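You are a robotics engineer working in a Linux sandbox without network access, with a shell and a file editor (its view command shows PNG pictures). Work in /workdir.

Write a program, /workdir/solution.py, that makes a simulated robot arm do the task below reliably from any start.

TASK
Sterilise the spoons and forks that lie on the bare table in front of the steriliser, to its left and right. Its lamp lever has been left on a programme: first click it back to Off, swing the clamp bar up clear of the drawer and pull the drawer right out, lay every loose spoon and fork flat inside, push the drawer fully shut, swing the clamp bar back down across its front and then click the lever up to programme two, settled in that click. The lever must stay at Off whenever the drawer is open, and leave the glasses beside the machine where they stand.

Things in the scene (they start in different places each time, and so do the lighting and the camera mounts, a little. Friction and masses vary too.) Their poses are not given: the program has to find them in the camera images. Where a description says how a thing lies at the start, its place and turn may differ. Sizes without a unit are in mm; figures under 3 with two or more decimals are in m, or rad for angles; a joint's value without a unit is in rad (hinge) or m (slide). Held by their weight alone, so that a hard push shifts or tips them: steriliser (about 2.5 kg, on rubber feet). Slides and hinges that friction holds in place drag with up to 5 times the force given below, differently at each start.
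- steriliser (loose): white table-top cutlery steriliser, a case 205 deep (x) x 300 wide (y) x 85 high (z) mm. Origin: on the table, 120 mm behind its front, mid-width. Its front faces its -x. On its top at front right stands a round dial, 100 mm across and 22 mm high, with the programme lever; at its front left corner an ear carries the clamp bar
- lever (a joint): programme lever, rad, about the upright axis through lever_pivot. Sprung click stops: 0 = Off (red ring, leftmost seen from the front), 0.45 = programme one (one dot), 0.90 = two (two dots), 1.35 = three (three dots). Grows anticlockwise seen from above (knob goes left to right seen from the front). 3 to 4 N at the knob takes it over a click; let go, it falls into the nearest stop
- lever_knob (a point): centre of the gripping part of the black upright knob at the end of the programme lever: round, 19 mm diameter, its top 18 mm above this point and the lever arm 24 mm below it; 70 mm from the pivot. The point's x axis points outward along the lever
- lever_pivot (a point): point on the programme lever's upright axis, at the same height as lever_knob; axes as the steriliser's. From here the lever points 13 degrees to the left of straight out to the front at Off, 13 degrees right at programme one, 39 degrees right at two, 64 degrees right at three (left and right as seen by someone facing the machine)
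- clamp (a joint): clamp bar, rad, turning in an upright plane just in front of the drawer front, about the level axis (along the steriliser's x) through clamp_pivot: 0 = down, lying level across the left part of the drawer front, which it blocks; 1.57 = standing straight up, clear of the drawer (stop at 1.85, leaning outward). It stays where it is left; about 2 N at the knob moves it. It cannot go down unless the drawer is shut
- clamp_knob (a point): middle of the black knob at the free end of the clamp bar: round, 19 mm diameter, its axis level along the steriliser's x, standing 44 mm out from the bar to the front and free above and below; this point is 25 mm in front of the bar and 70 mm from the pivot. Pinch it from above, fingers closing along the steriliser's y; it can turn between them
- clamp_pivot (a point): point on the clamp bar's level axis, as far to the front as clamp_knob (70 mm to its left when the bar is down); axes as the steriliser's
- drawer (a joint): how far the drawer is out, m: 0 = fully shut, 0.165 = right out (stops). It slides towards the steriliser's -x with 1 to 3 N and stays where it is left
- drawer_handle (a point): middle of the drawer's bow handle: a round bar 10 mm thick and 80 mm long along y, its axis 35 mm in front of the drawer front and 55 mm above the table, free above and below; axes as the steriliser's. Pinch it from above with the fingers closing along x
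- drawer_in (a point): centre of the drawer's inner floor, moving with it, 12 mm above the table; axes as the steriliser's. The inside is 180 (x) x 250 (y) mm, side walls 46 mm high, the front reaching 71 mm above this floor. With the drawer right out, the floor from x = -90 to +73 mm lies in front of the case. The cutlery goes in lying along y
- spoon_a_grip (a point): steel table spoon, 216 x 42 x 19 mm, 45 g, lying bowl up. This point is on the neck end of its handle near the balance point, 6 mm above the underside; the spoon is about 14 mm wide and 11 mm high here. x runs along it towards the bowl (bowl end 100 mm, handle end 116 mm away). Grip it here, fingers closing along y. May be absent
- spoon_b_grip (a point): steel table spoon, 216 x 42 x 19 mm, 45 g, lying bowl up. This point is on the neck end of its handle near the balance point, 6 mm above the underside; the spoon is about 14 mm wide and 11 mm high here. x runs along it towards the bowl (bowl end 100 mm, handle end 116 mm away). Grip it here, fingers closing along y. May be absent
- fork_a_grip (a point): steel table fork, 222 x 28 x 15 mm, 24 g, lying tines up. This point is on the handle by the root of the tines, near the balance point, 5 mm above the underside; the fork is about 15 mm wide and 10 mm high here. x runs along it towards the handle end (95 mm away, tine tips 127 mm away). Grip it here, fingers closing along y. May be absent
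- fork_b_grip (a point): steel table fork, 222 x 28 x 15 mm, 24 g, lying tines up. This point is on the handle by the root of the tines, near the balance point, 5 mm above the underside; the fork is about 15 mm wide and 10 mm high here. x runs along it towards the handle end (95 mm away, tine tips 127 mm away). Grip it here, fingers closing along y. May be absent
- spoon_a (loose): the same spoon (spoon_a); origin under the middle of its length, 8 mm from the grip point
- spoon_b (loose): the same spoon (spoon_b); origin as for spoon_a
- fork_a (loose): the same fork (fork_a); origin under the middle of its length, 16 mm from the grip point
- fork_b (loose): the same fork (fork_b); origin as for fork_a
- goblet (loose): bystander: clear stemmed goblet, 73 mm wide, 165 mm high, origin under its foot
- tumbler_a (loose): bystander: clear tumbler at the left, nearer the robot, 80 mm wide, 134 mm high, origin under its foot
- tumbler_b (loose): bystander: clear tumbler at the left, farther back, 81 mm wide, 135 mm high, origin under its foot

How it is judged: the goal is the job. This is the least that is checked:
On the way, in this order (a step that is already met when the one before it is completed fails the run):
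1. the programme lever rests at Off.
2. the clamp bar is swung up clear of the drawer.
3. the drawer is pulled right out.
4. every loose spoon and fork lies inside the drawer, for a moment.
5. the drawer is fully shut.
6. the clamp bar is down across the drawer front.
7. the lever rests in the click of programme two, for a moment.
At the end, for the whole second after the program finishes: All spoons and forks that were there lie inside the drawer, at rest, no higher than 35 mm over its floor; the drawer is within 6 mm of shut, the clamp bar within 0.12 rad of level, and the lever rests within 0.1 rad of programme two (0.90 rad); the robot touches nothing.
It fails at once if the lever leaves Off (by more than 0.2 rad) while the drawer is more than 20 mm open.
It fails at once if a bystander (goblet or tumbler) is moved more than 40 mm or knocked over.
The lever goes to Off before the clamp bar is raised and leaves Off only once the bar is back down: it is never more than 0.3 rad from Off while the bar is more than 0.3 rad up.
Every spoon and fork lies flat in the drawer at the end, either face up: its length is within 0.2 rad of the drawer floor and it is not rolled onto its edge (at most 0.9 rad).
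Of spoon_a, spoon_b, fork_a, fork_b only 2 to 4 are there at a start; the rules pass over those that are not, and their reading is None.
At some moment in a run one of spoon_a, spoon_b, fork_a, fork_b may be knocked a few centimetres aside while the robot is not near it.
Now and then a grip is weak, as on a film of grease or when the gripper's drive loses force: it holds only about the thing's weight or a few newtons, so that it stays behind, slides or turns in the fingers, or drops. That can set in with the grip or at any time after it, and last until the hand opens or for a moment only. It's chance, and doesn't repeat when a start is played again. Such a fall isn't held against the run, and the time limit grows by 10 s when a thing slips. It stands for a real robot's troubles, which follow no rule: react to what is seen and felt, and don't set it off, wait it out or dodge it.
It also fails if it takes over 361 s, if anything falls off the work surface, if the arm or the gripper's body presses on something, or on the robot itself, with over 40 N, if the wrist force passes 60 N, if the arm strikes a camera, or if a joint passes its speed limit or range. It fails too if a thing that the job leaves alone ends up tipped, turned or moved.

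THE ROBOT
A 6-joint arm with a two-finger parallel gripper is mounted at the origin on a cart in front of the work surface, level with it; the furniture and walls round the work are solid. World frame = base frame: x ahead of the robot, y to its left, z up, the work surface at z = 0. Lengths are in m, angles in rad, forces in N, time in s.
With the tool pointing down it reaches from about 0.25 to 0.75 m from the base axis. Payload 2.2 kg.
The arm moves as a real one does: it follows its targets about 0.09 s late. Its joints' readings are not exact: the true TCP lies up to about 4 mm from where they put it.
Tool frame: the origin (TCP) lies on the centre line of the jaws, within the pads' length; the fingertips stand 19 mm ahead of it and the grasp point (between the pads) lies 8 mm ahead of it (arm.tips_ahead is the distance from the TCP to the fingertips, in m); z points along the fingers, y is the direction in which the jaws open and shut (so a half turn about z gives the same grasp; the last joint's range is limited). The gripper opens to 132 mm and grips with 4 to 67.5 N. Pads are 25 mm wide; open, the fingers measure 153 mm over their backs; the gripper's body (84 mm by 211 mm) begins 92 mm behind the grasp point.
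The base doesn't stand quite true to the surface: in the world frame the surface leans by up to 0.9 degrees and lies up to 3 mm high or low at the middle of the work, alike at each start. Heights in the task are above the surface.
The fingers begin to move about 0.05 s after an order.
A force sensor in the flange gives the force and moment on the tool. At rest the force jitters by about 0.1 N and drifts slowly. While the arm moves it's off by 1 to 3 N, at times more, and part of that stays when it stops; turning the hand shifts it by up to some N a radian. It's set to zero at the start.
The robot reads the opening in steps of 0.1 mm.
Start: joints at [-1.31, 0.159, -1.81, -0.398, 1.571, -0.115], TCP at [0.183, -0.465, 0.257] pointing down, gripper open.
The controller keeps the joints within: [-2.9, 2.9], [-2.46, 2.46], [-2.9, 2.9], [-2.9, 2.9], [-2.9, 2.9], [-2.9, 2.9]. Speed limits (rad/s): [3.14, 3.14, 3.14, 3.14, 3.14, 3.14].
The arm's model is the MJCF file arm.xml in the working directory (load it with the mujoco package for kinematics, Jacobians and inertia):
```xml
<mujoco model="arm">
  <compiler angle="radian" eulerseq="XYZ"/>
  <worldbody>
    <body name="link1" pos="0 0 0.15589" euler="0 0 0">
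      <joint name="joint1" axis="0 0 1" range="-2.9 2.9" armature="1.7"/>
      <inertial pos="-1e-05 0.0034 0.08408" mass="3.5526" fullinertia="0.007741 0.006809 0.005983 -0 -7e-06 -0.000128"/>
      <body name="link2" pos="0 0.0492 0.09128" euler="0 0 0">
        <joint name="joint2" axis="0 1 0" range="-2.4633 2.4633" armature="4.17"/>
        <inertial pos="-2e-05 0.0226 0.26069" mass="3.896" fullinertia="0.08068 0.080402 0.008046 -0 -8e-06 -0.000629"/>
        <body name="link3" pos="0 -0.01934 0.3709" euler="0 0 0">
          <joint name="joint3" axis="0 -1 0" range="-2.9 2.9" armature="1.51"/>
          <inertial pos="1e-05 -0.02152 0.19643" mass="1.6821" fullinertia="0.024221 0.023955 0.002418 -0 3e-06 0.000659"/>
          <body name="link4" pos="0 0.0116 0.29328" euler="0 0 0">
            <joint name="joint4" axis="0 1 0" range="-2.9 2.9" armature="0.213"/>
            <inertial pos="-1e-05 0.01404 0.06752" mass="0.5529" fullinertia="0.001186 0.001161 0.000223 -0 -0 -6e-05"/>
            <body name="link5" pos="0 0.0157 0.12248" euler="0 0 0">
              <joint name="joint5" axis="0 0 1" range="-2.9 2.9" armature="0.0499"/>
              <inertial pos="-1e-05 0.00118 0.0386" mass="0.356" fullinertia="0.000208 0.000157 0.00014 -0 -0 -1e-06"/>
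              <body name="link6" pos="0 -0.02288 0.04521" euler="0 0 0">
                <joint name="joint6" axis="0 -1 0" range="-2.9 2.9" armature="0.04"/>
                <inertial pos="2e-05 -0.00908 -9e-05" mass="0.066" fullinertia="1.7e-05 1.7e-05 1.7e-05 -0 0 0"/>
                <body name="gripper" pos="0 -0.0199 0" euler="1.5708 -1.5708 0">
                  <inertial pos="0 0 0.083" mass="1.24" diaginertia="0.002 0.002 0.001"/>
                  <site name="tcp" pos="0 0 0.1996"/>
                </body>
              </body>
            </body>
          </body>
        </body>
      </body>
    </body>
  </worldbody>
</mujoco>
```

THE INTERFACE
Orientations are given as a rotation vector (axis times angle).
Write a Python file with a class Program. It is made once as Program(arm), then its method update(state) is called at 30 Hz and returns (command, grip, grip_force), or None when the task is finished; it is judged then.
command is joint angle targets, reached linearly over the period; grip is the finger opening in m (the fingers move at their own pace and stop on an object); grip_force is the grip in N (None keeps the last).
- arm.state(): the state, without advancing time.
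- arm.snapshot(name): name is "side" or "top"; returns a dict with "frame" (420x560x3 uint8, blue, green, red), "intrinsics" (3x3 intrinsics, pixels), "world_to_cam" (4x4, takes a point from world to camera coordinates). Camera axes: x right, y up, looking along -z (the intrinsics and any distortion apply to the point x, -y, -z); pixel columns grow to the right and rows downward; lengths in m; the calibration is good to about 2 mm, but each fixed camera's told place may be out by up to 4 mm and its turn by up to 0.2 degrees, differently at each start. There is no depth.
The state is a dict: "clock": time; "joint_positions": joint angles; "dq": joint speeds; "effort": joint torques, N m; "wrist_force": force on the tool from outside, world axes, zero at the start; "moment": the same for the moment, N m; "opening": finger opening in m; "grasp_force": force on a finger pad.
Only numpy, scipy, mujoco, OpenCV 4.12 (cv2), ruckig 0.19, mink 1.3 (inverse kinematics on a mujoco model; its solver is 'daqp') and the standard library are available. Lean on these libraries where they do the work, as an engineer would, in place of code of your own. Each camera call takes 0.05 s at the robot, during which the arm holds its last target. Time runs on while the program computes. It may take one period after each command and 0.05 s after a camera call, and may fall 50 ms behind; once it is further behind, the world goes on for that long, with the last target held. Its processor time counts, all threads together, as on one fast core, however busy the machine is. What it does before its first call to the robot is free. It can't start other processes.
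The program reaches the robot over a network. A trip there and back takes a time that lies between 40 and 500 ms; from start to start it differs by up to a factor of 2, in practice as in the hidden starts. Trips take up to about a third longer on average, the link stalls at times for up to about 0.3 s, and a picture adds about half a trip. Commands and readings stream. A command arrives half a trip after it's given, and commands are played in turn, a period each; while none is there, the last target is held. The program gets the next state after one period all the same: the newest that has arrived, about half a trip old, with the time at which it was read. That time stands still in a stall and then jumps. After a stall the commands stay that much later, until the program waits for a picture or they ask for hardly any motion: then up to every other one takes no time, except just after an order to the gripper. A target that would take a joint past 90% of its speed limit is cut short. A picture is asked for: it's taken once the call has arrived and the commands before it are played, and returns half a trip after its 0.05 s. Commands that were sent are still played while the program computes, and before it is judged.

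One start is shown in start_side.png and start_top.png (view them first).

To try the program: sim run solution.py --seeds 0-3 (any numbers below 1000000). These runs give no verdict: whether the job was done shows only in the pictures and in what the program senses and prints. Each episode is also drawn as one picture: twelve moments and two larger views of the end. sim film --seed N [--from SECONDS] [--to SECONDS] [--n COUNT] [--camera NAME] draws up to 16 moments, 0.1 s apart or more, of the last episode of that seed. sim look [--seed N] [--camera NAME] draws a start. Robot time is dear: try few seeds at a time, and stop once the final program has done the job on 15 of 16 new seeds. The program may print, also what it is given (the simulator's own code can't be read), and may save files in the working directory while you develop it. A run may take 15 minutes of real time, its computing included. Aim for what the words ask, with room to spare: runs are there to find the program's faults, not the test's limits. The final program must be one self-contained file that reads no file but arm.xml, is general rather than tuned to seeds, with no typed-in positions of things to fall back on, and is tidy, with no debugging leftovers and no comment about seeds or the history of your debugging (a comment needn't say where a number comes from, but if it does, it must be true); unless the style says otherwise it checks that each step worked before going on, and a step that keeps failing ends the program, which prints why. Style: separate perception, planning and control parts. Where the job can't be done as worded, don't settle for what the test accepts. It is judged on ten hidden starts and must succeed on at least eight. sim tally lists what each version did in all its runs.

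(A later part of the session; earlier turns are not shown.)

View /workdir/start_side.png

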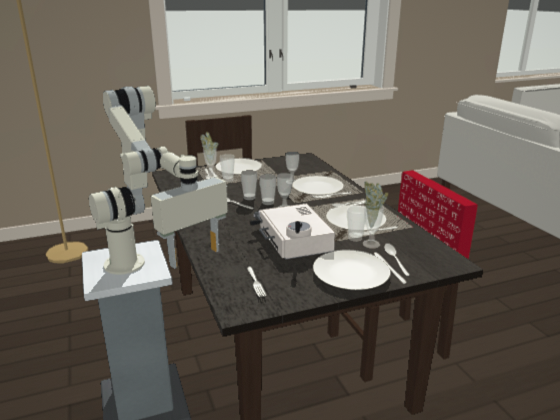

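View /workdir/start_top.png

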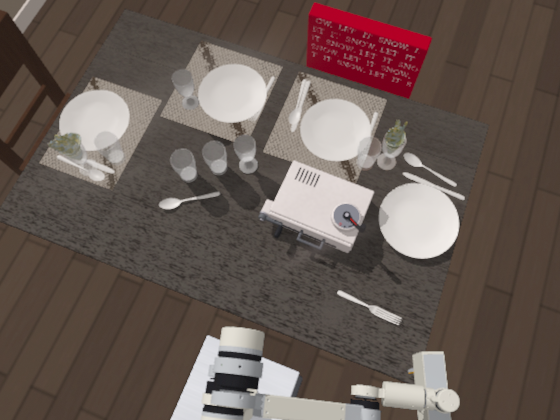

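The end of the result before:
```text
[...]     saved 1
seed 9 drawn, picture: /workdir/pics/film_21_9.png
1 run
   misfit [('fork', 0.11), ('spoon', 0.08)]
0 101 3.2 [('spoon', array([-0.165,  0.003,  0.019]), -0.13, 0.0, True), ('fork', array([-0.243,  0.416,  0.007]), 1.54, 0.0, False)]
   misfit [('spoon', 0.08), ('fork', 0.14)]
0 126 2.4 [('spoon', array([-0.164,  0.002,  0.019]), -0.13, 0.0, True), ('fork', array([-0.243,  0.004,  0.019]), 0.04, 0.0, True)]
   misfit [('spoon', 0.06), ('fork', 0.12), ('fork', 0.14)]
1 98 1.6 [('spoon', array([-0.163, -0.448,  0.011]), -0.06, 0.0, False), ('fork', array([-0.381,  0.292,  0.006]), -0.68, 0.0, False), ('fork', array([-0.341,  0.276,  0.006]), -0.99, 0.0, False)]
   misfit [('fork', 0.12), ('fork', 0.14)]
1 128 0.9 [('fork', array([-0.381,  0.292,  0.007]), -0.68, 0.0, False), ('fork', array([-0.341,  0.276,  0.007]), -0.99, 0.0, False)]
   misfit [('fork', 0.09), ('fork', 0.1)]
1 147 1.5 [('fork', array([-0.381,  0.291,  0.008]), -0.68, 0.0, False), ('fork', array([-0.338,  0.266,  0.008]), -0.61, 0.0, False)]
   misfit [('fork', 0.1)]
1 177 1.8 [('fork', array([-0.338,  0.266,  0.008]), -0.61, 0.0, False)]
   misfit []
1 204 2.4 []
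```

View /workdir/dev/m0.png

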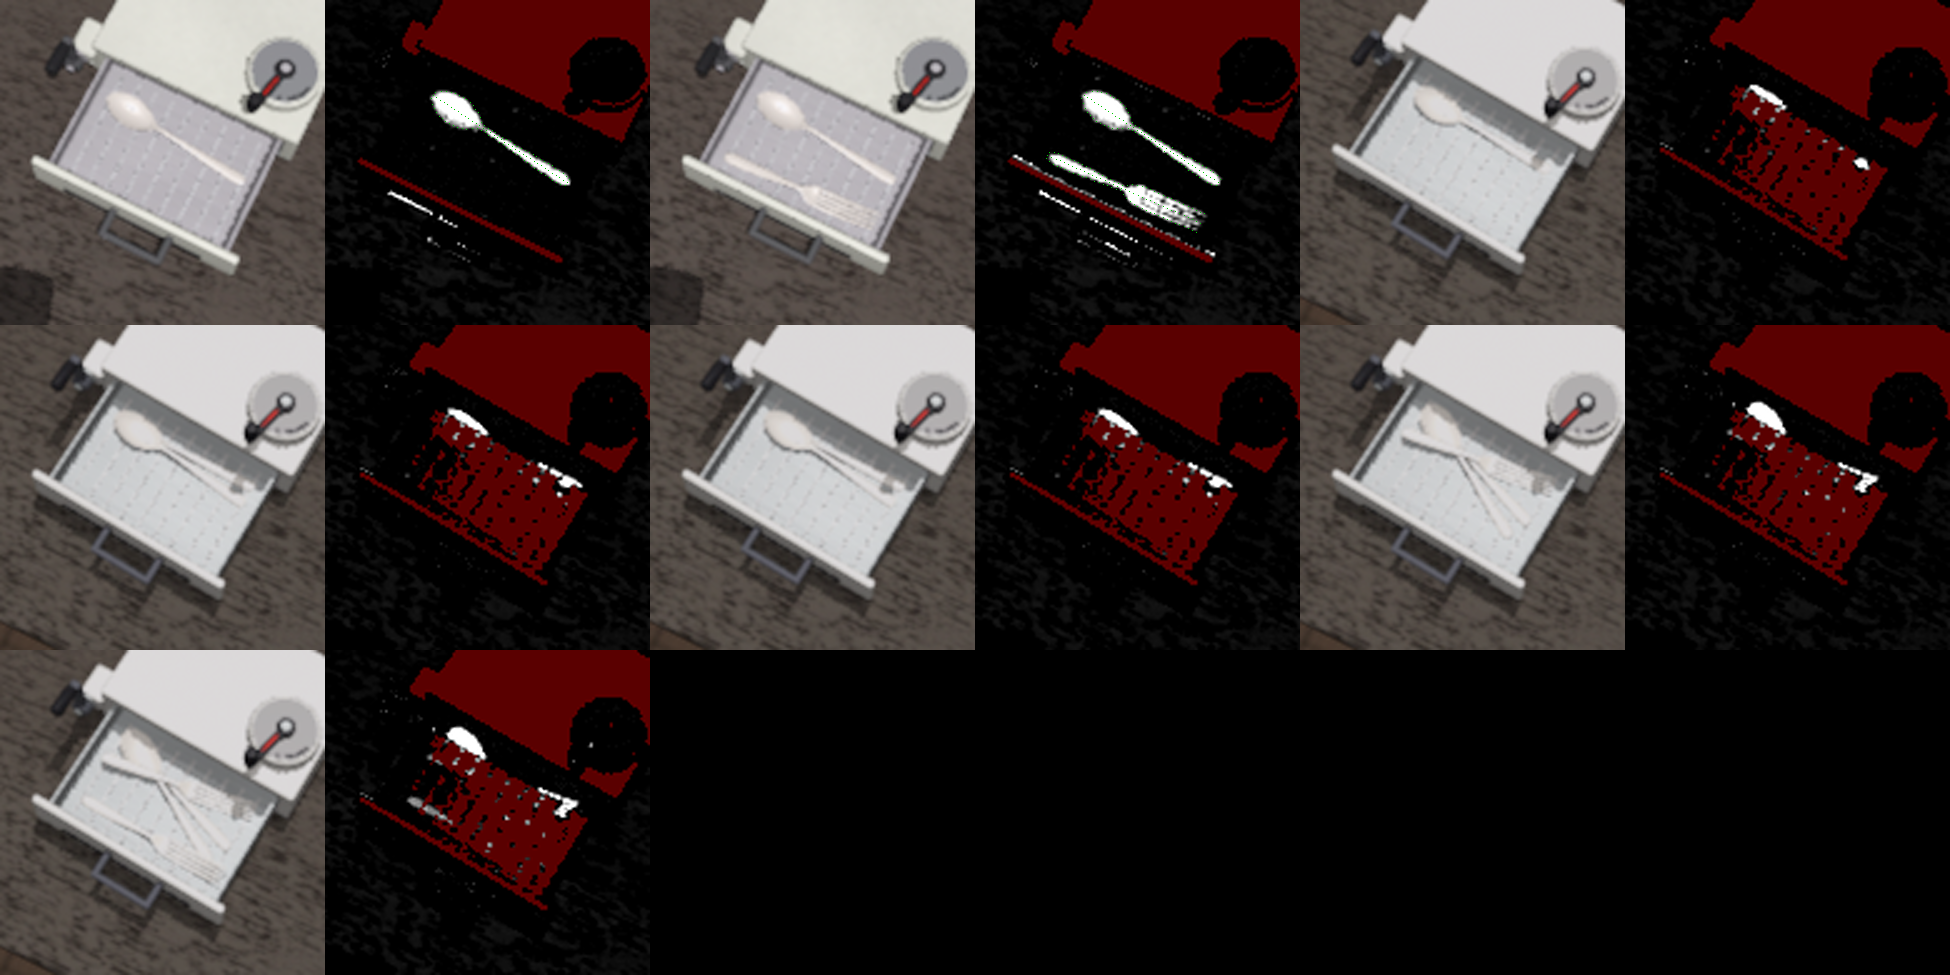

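```bash
cd /workdir/dev; python - <<'E'
import pickle,numpy as np,cv2
np.set_printoptions(precision=1,suppress=True,linewidth=200)
rows=[]
for n,a,b,c in ((0,7,9,(170,250)),(1,6,7,(150,235)),(1,6,11,(150,235))):
    L,P,F=pickle.load(open(f'r{n}.pkl','rb'))
    A,B=(P[i][0][0]['frame'][c[0]:c[0]+130,c[1]:c[1]+130].astype(np.float32) for i in (a,b))
    w=lambda I:I[...,2]-(I[...,0]+I[...,1])/2
    l=lambda I:np.log(I[...,2]+5)-np.log((I[...,0]+I[...,1])/2+5)
    g=lambda d,s:np.dstack([np.clip(80+d*s,0,255)]*3)
    rows.append(np.hstack([cv2.resize(x.astype(np.uint8),None,fx=3.5,fy=3.5,interpolation=cv2.INTER_NEAREST) for x in (B,g(B[...,2]-A[...,2],6),g(w(B)-w(A),14),g(l(B)-l(A),2800))]))
    d=w(B)-w(A);print(np.percentile(d,[5,50,90,95,98,99.5]))
cv2.imwrite('m0.png',np.vstack(rows))
for f in F[::9]:
    if 67<f[0]<99: print(round(f[0],1),f[1],round(f[2]*1e3,1),f[4][:3]*1e3)
E
cd ..; sim film --seed 9 --from 91 --to 95 --n 4 --camera top
```

View /workdir/dev/m0.png

```text
[-1.   0.   1.   3.   7.5  9.5]
[-1.   0.   1.   1.   3.   8.5]
[-1.   0.   1.   5.   6.5  9.5]
67.2 [-0.3  0.1 -0.9] 40.0 [ 183.4 -464.6  237.6]
68.5 [ 0.  -0.2 -0.7] 36.5 [ 225.3 -445.3  231.1]
68.8 [ 0.7 -0.6 -1.2] 36.0 [ 342.4 -361.1  210.5]
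69.1 [-2.2  1.9 -3.4] 36.0 [ 410.3 -279.8  195.4]
69.4 [-3.1  4.3 -1.3] 36.0 [ 411.9 -277.3  195. ]
69.7 [-3.3  4.8 -0.6] 36.0 [ 411.9 -277.3  195. ]
70.0 [-3.1  3.8 -0.6] 36.0 [ 411.9 -277.3  193.5]
70.3 [-2.5  4.4 -0.1] 36.0 [ 411.9 -277.3  140. ]
70.6 [-2.9  4.3  0.5] 36.0 [ 411.9 -277.3   65.9]
70.9 [-2.4  5.8 -0.1] 36.0 [ 411.9 -277.3   19.6]
71.2 [-3.2  3.3 -1.1] 36.0 [ 411.9 -277.3   19.1]
71.5 [-3.6  4.1  0.2] 36.0 [ 411.9 -277.3   19.1]
71.8 [-3.6  4.7 -0.2] 36.0 [ 411.9 -277.3   17.9]
72.1 [-4.5  4.4 -0.4] 36.0 [ 411.9 -277.3   17.7]
72.4 [-4.   4.5 -0.7] 36.0 [ 411.9 -277.3   17.3]
72.7 [-3.4  3.7 -0.9] 36.0 [ 411.9 -277.3   16.6]
73.0 [-3.   4.  -1.1] 36.0 [ 411.9 -277.3   16.1]
73.3 [-3.2  3.7 -1.1] 36.0 [ 411.9 -277.3   15.5]
73.6 [-3.7  3.5 -0.7] 36.0 [ 411.9 -277.3   15.1]
73.9 [-3.8  4.1 -0.7] 36.0 [ 411.9 -277.3   14.6]
74.2 [-3.2  3.8 -1. ] 36.0 [ 411.9 -277.3   13.8]
74.5 [-2.7  3.7 -1.1] 36.0 [ 411.9 -277.3   13.1]
74.8 [-3.4  3.5 -0.6] 36.0 [ 411.9 -277.3   12.5]
75.1 [-2.5  3.8 -0.3] 36.0 [ 411.9 -277.3   11.9]
75.4 [-2.4  4.  -0.3] 36.0 [ 411.9 -277.3   11.1]
75.7 [-3.3  4.4 -0.2] 36.0 [ 411.9 -277.3   10.3]
76.0 [-3.3  4.   0.3] 36.0 [ 411.9 -277.3    9.6]
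76.3 [-3.   3.9 -0.4] 36.0 [ 411.9 -277.3    8.9]
76.6 [-3.   3.9 -0.7] 36.0 [ 411.9 -277.3    8.3]
76.9 [-2.7  4.1 -0.1] 36.0 [ 411.9 -277.3    7.8]
77.2 [-3.3  4.2  0.4] 36.0 [ 411.9 -277.3    7. ]
77.5 [-3.   4.9  0.4] 36.0 [ 411.9 -277.3    6.2]
77.8 [-3.   4.1  0.2] 36.0 [ 411.9 -277.3    5.5]
78.1 [-2.8  4.3 -0.3] 36.0 [ 411.9 -277.3    4.8]
78.4 [-3.1  4.5 -0.5] 36.0 [ 411.9 -277.3    4.2]
78.7 [-3.3  4.3 -0.4] 36.0 [ 411.9 -277.3    3.6]
79.0 [-3.2  4.1 -0.4] 36.0 [ 411.9 -277.3    3.1]
79.3 [-3.6  5.1 -0.1] 36.0 [ 411.9 -277.3    2.3]
79.6 [-3.7  4.7 -0.1] 36.0 [ 411.9 -277.3    1.5]
79.9 [-3.2  4.5 -0.6] 36.0 [ 411.9 -277.3    0.7]
80.2 [-3.5  4.8 -0. ] 36.0 [ 411.9 -277.3    0. ]
80.5 [-8.9  9.  10.5] 36.1 [ 411.9 -277.3    4.4]
80.8 [-3.4  4.6 -0.5] 36.0 [ 411.9 -277.3    4.4]
81.1 [-3.5  4.9 -0.1] 36.0 [ 411.9 -277.3    4.4]
81.4 [-3.7  4.9 -0.4] 36.0 [ 411.9 -277.3    2.1]
81.7 [-2.7  4.8 -0.6] 36.0 [ 411.9 -277.3    1.6]
82.0 [-3.8  4.7 -0.5] 36.0 [ 411.9 -277.3    1.6]
82.3 [-3.5  5.3 -1.4] 8.5 [ 411.9 -277.3    1.6]
82.6 [-3.5  4.9 -0.4] 6.8 [ 411.9 -277.3    3.1]
82.9 [-3.4  4.9 -2.8] 6.8 [ 411.9 -277.3   55.8]
83.2 [-2.5  4.  -0.9] 6.8 [ 411.9 -277.3  108.6]
83.5 [-3.1  4.2 -0.6] 6.8 [ 416.  -266.8  110. ]
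83.8 [-3.4  1.7  0.2] 6.8 [ 441.1 -201.9  110. ]
84.1 [-4.4  3.5 -0.5] 6.8 [ 468.1 -132.1  110. ]
84.4 [-3.8  4.4 -0.6] 6.8 [495.1 -62.4 110. ]
84.7 [-4.4  2.5 -1.5] 6.8 [522.1   7.4 110. ]
85.0 [-5.9  4.2 -0.2] 6.8 [544.  64. 110.]
85.3 [-6.8  4.3 -1.6] 6.8 [545.3  67.4 110. ]
85.6 [-6.   2.7 -1.2] 6.8 [545.3  67.4 109.4]
85.9 [-7.   2.7 -1.1] 6.8 [545.3  67.4  88.5]
86.2 [-7.1  3.6 -1. ] 6.8 [545.3  67.4  59.2]
86.5 [-6.4  2.3 -0.4] 6.8 [545.3  67.4  33.7]
86.8 [-5.3  3.9 -1.5] 6.8 [545.3  67.4  31.1]
87.1 [-5.5  2.9 -1. ] 6.8 [545.3  67.4  31.1]
87.4 [-5.7  3.4 -1.1] 6.8 [545.3  67.4  29.9]
87.7 [-5.8  2.9 -1.1] 6.8 [545.3  67.4  29.7]
88.0 [-6.4  3.4 -1. ] 6.8 [545.3  67.4  28.8]
88.3 [-6.7  3.3 -0.8] 6.8 [545.3  67.4  27.9]
88.6 [-6.4  3.  -0.6] 6.8 [545.3  67.4  27.1]
88.9 [-6.3  3.4 -0.6] 6.8 [545.3  67.4  26.1]
89.2 [-6.6  2.8 -0.7] 6.8 [545.3  67.4  25.1]
89.5 [-5.8  2.9 -0.5] 6.8 [545.3  67.4  24.3]
89.8 [-6.2  3.  -0.9] 6.8 [545.3  67.4  23.3]
90.1 [-6.2  3.2 -0.7] 6.8 [545.3  67.4  22.4]
90.4 [-6.1  3.4 -0.3] 6.8 [545.3  67.4  21.7]
90.7 [-5.9  3.4 -0.6] 6.8 [545.3  67.4  20.9]
91.0 [-6.6  3.6 -0.9] 6.8 [545.3  67.4  19.8]
91.3 [-6.4  2.9 -0.8] 6.8 [545.3  67.4  18.9]
91.6 [-6.6  3.2 -1.1] 6.8 [545.3  67.4  18. ]
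91.9 [-6.7  3.2 -1. ] 6.8 [545.3  67.4  17.2]
92.2 [-6.7  2.8 -1.3] 6.8 [545.3  67.4  16.1]
92.5 [-6.3  3.9 -0.7] 6.8 [545.3  67.4  15.1]
92.8 [-5.7  3.2 -0.5] 6.8 [545.3  67.4  14.3]
93.1 [-6.2  3.2 -0.9] 6.8 [545.3  67.4  13.5]
93.4 [-6.6  3.2 -0.9] 6.8 [545.3  67.4  12.4]
93.7 [-6.2  3.1 -0.7] 6.8 [545.3  67.4  11.5]
94.0 [-6.4  3.3 -1.1] 6.8 [545.3  67.4  10.6]
94.3 [-7.4  2.8  2.1] 6.8 [545.3  67.4  10.1]
94.6 [-7.9  3.1  5. ] 6.8 [545.3  67.4  14.8]
94.9 [-6.4  3.2 -1.1] 20.9 [545.3  67.4  14.8]
95.2 [-5.8  3.1 -1. ] 22.0 [545.3  67.4  16.2]
95.5 [-4.9  2.9 -2.4] 22.0 [545.3  67.4  68.4]
95.8 [-6.6  2.2  0.4] 22.0 [545.3  67.4 141.4]
96.1 [-6.3  4.4  0.3] 22.0 [545.3  67.4 193.6]
96.4 [-6.4  2.8 -0.6] 22.4 [546.1  43.6 196.4]
96.7 [-4.4  6.5 -0.6] 39.9 [ 527.5 -102.9  205.2]
97.0 [-2.5  5.7 -0.9] 40.0 [ 465.1 -246.3  214.7]
97.3 [-0.7  3.5 -3.3] 40.0 [ 365.8 -362.8  224.2]
97.6 [-1.8  3.5 -0.7] 40.0 [ 240.  -443.2  233.7]
97.9 [-1.2  0.9  1.9] 40.0 [ 183.4 -464.6  237.6]
98.2 [-0.   0.1 -0.6] 40.0 [ 183.4 -464.6  237.6]
picture: /workdir/pics/part_1_9.png
```

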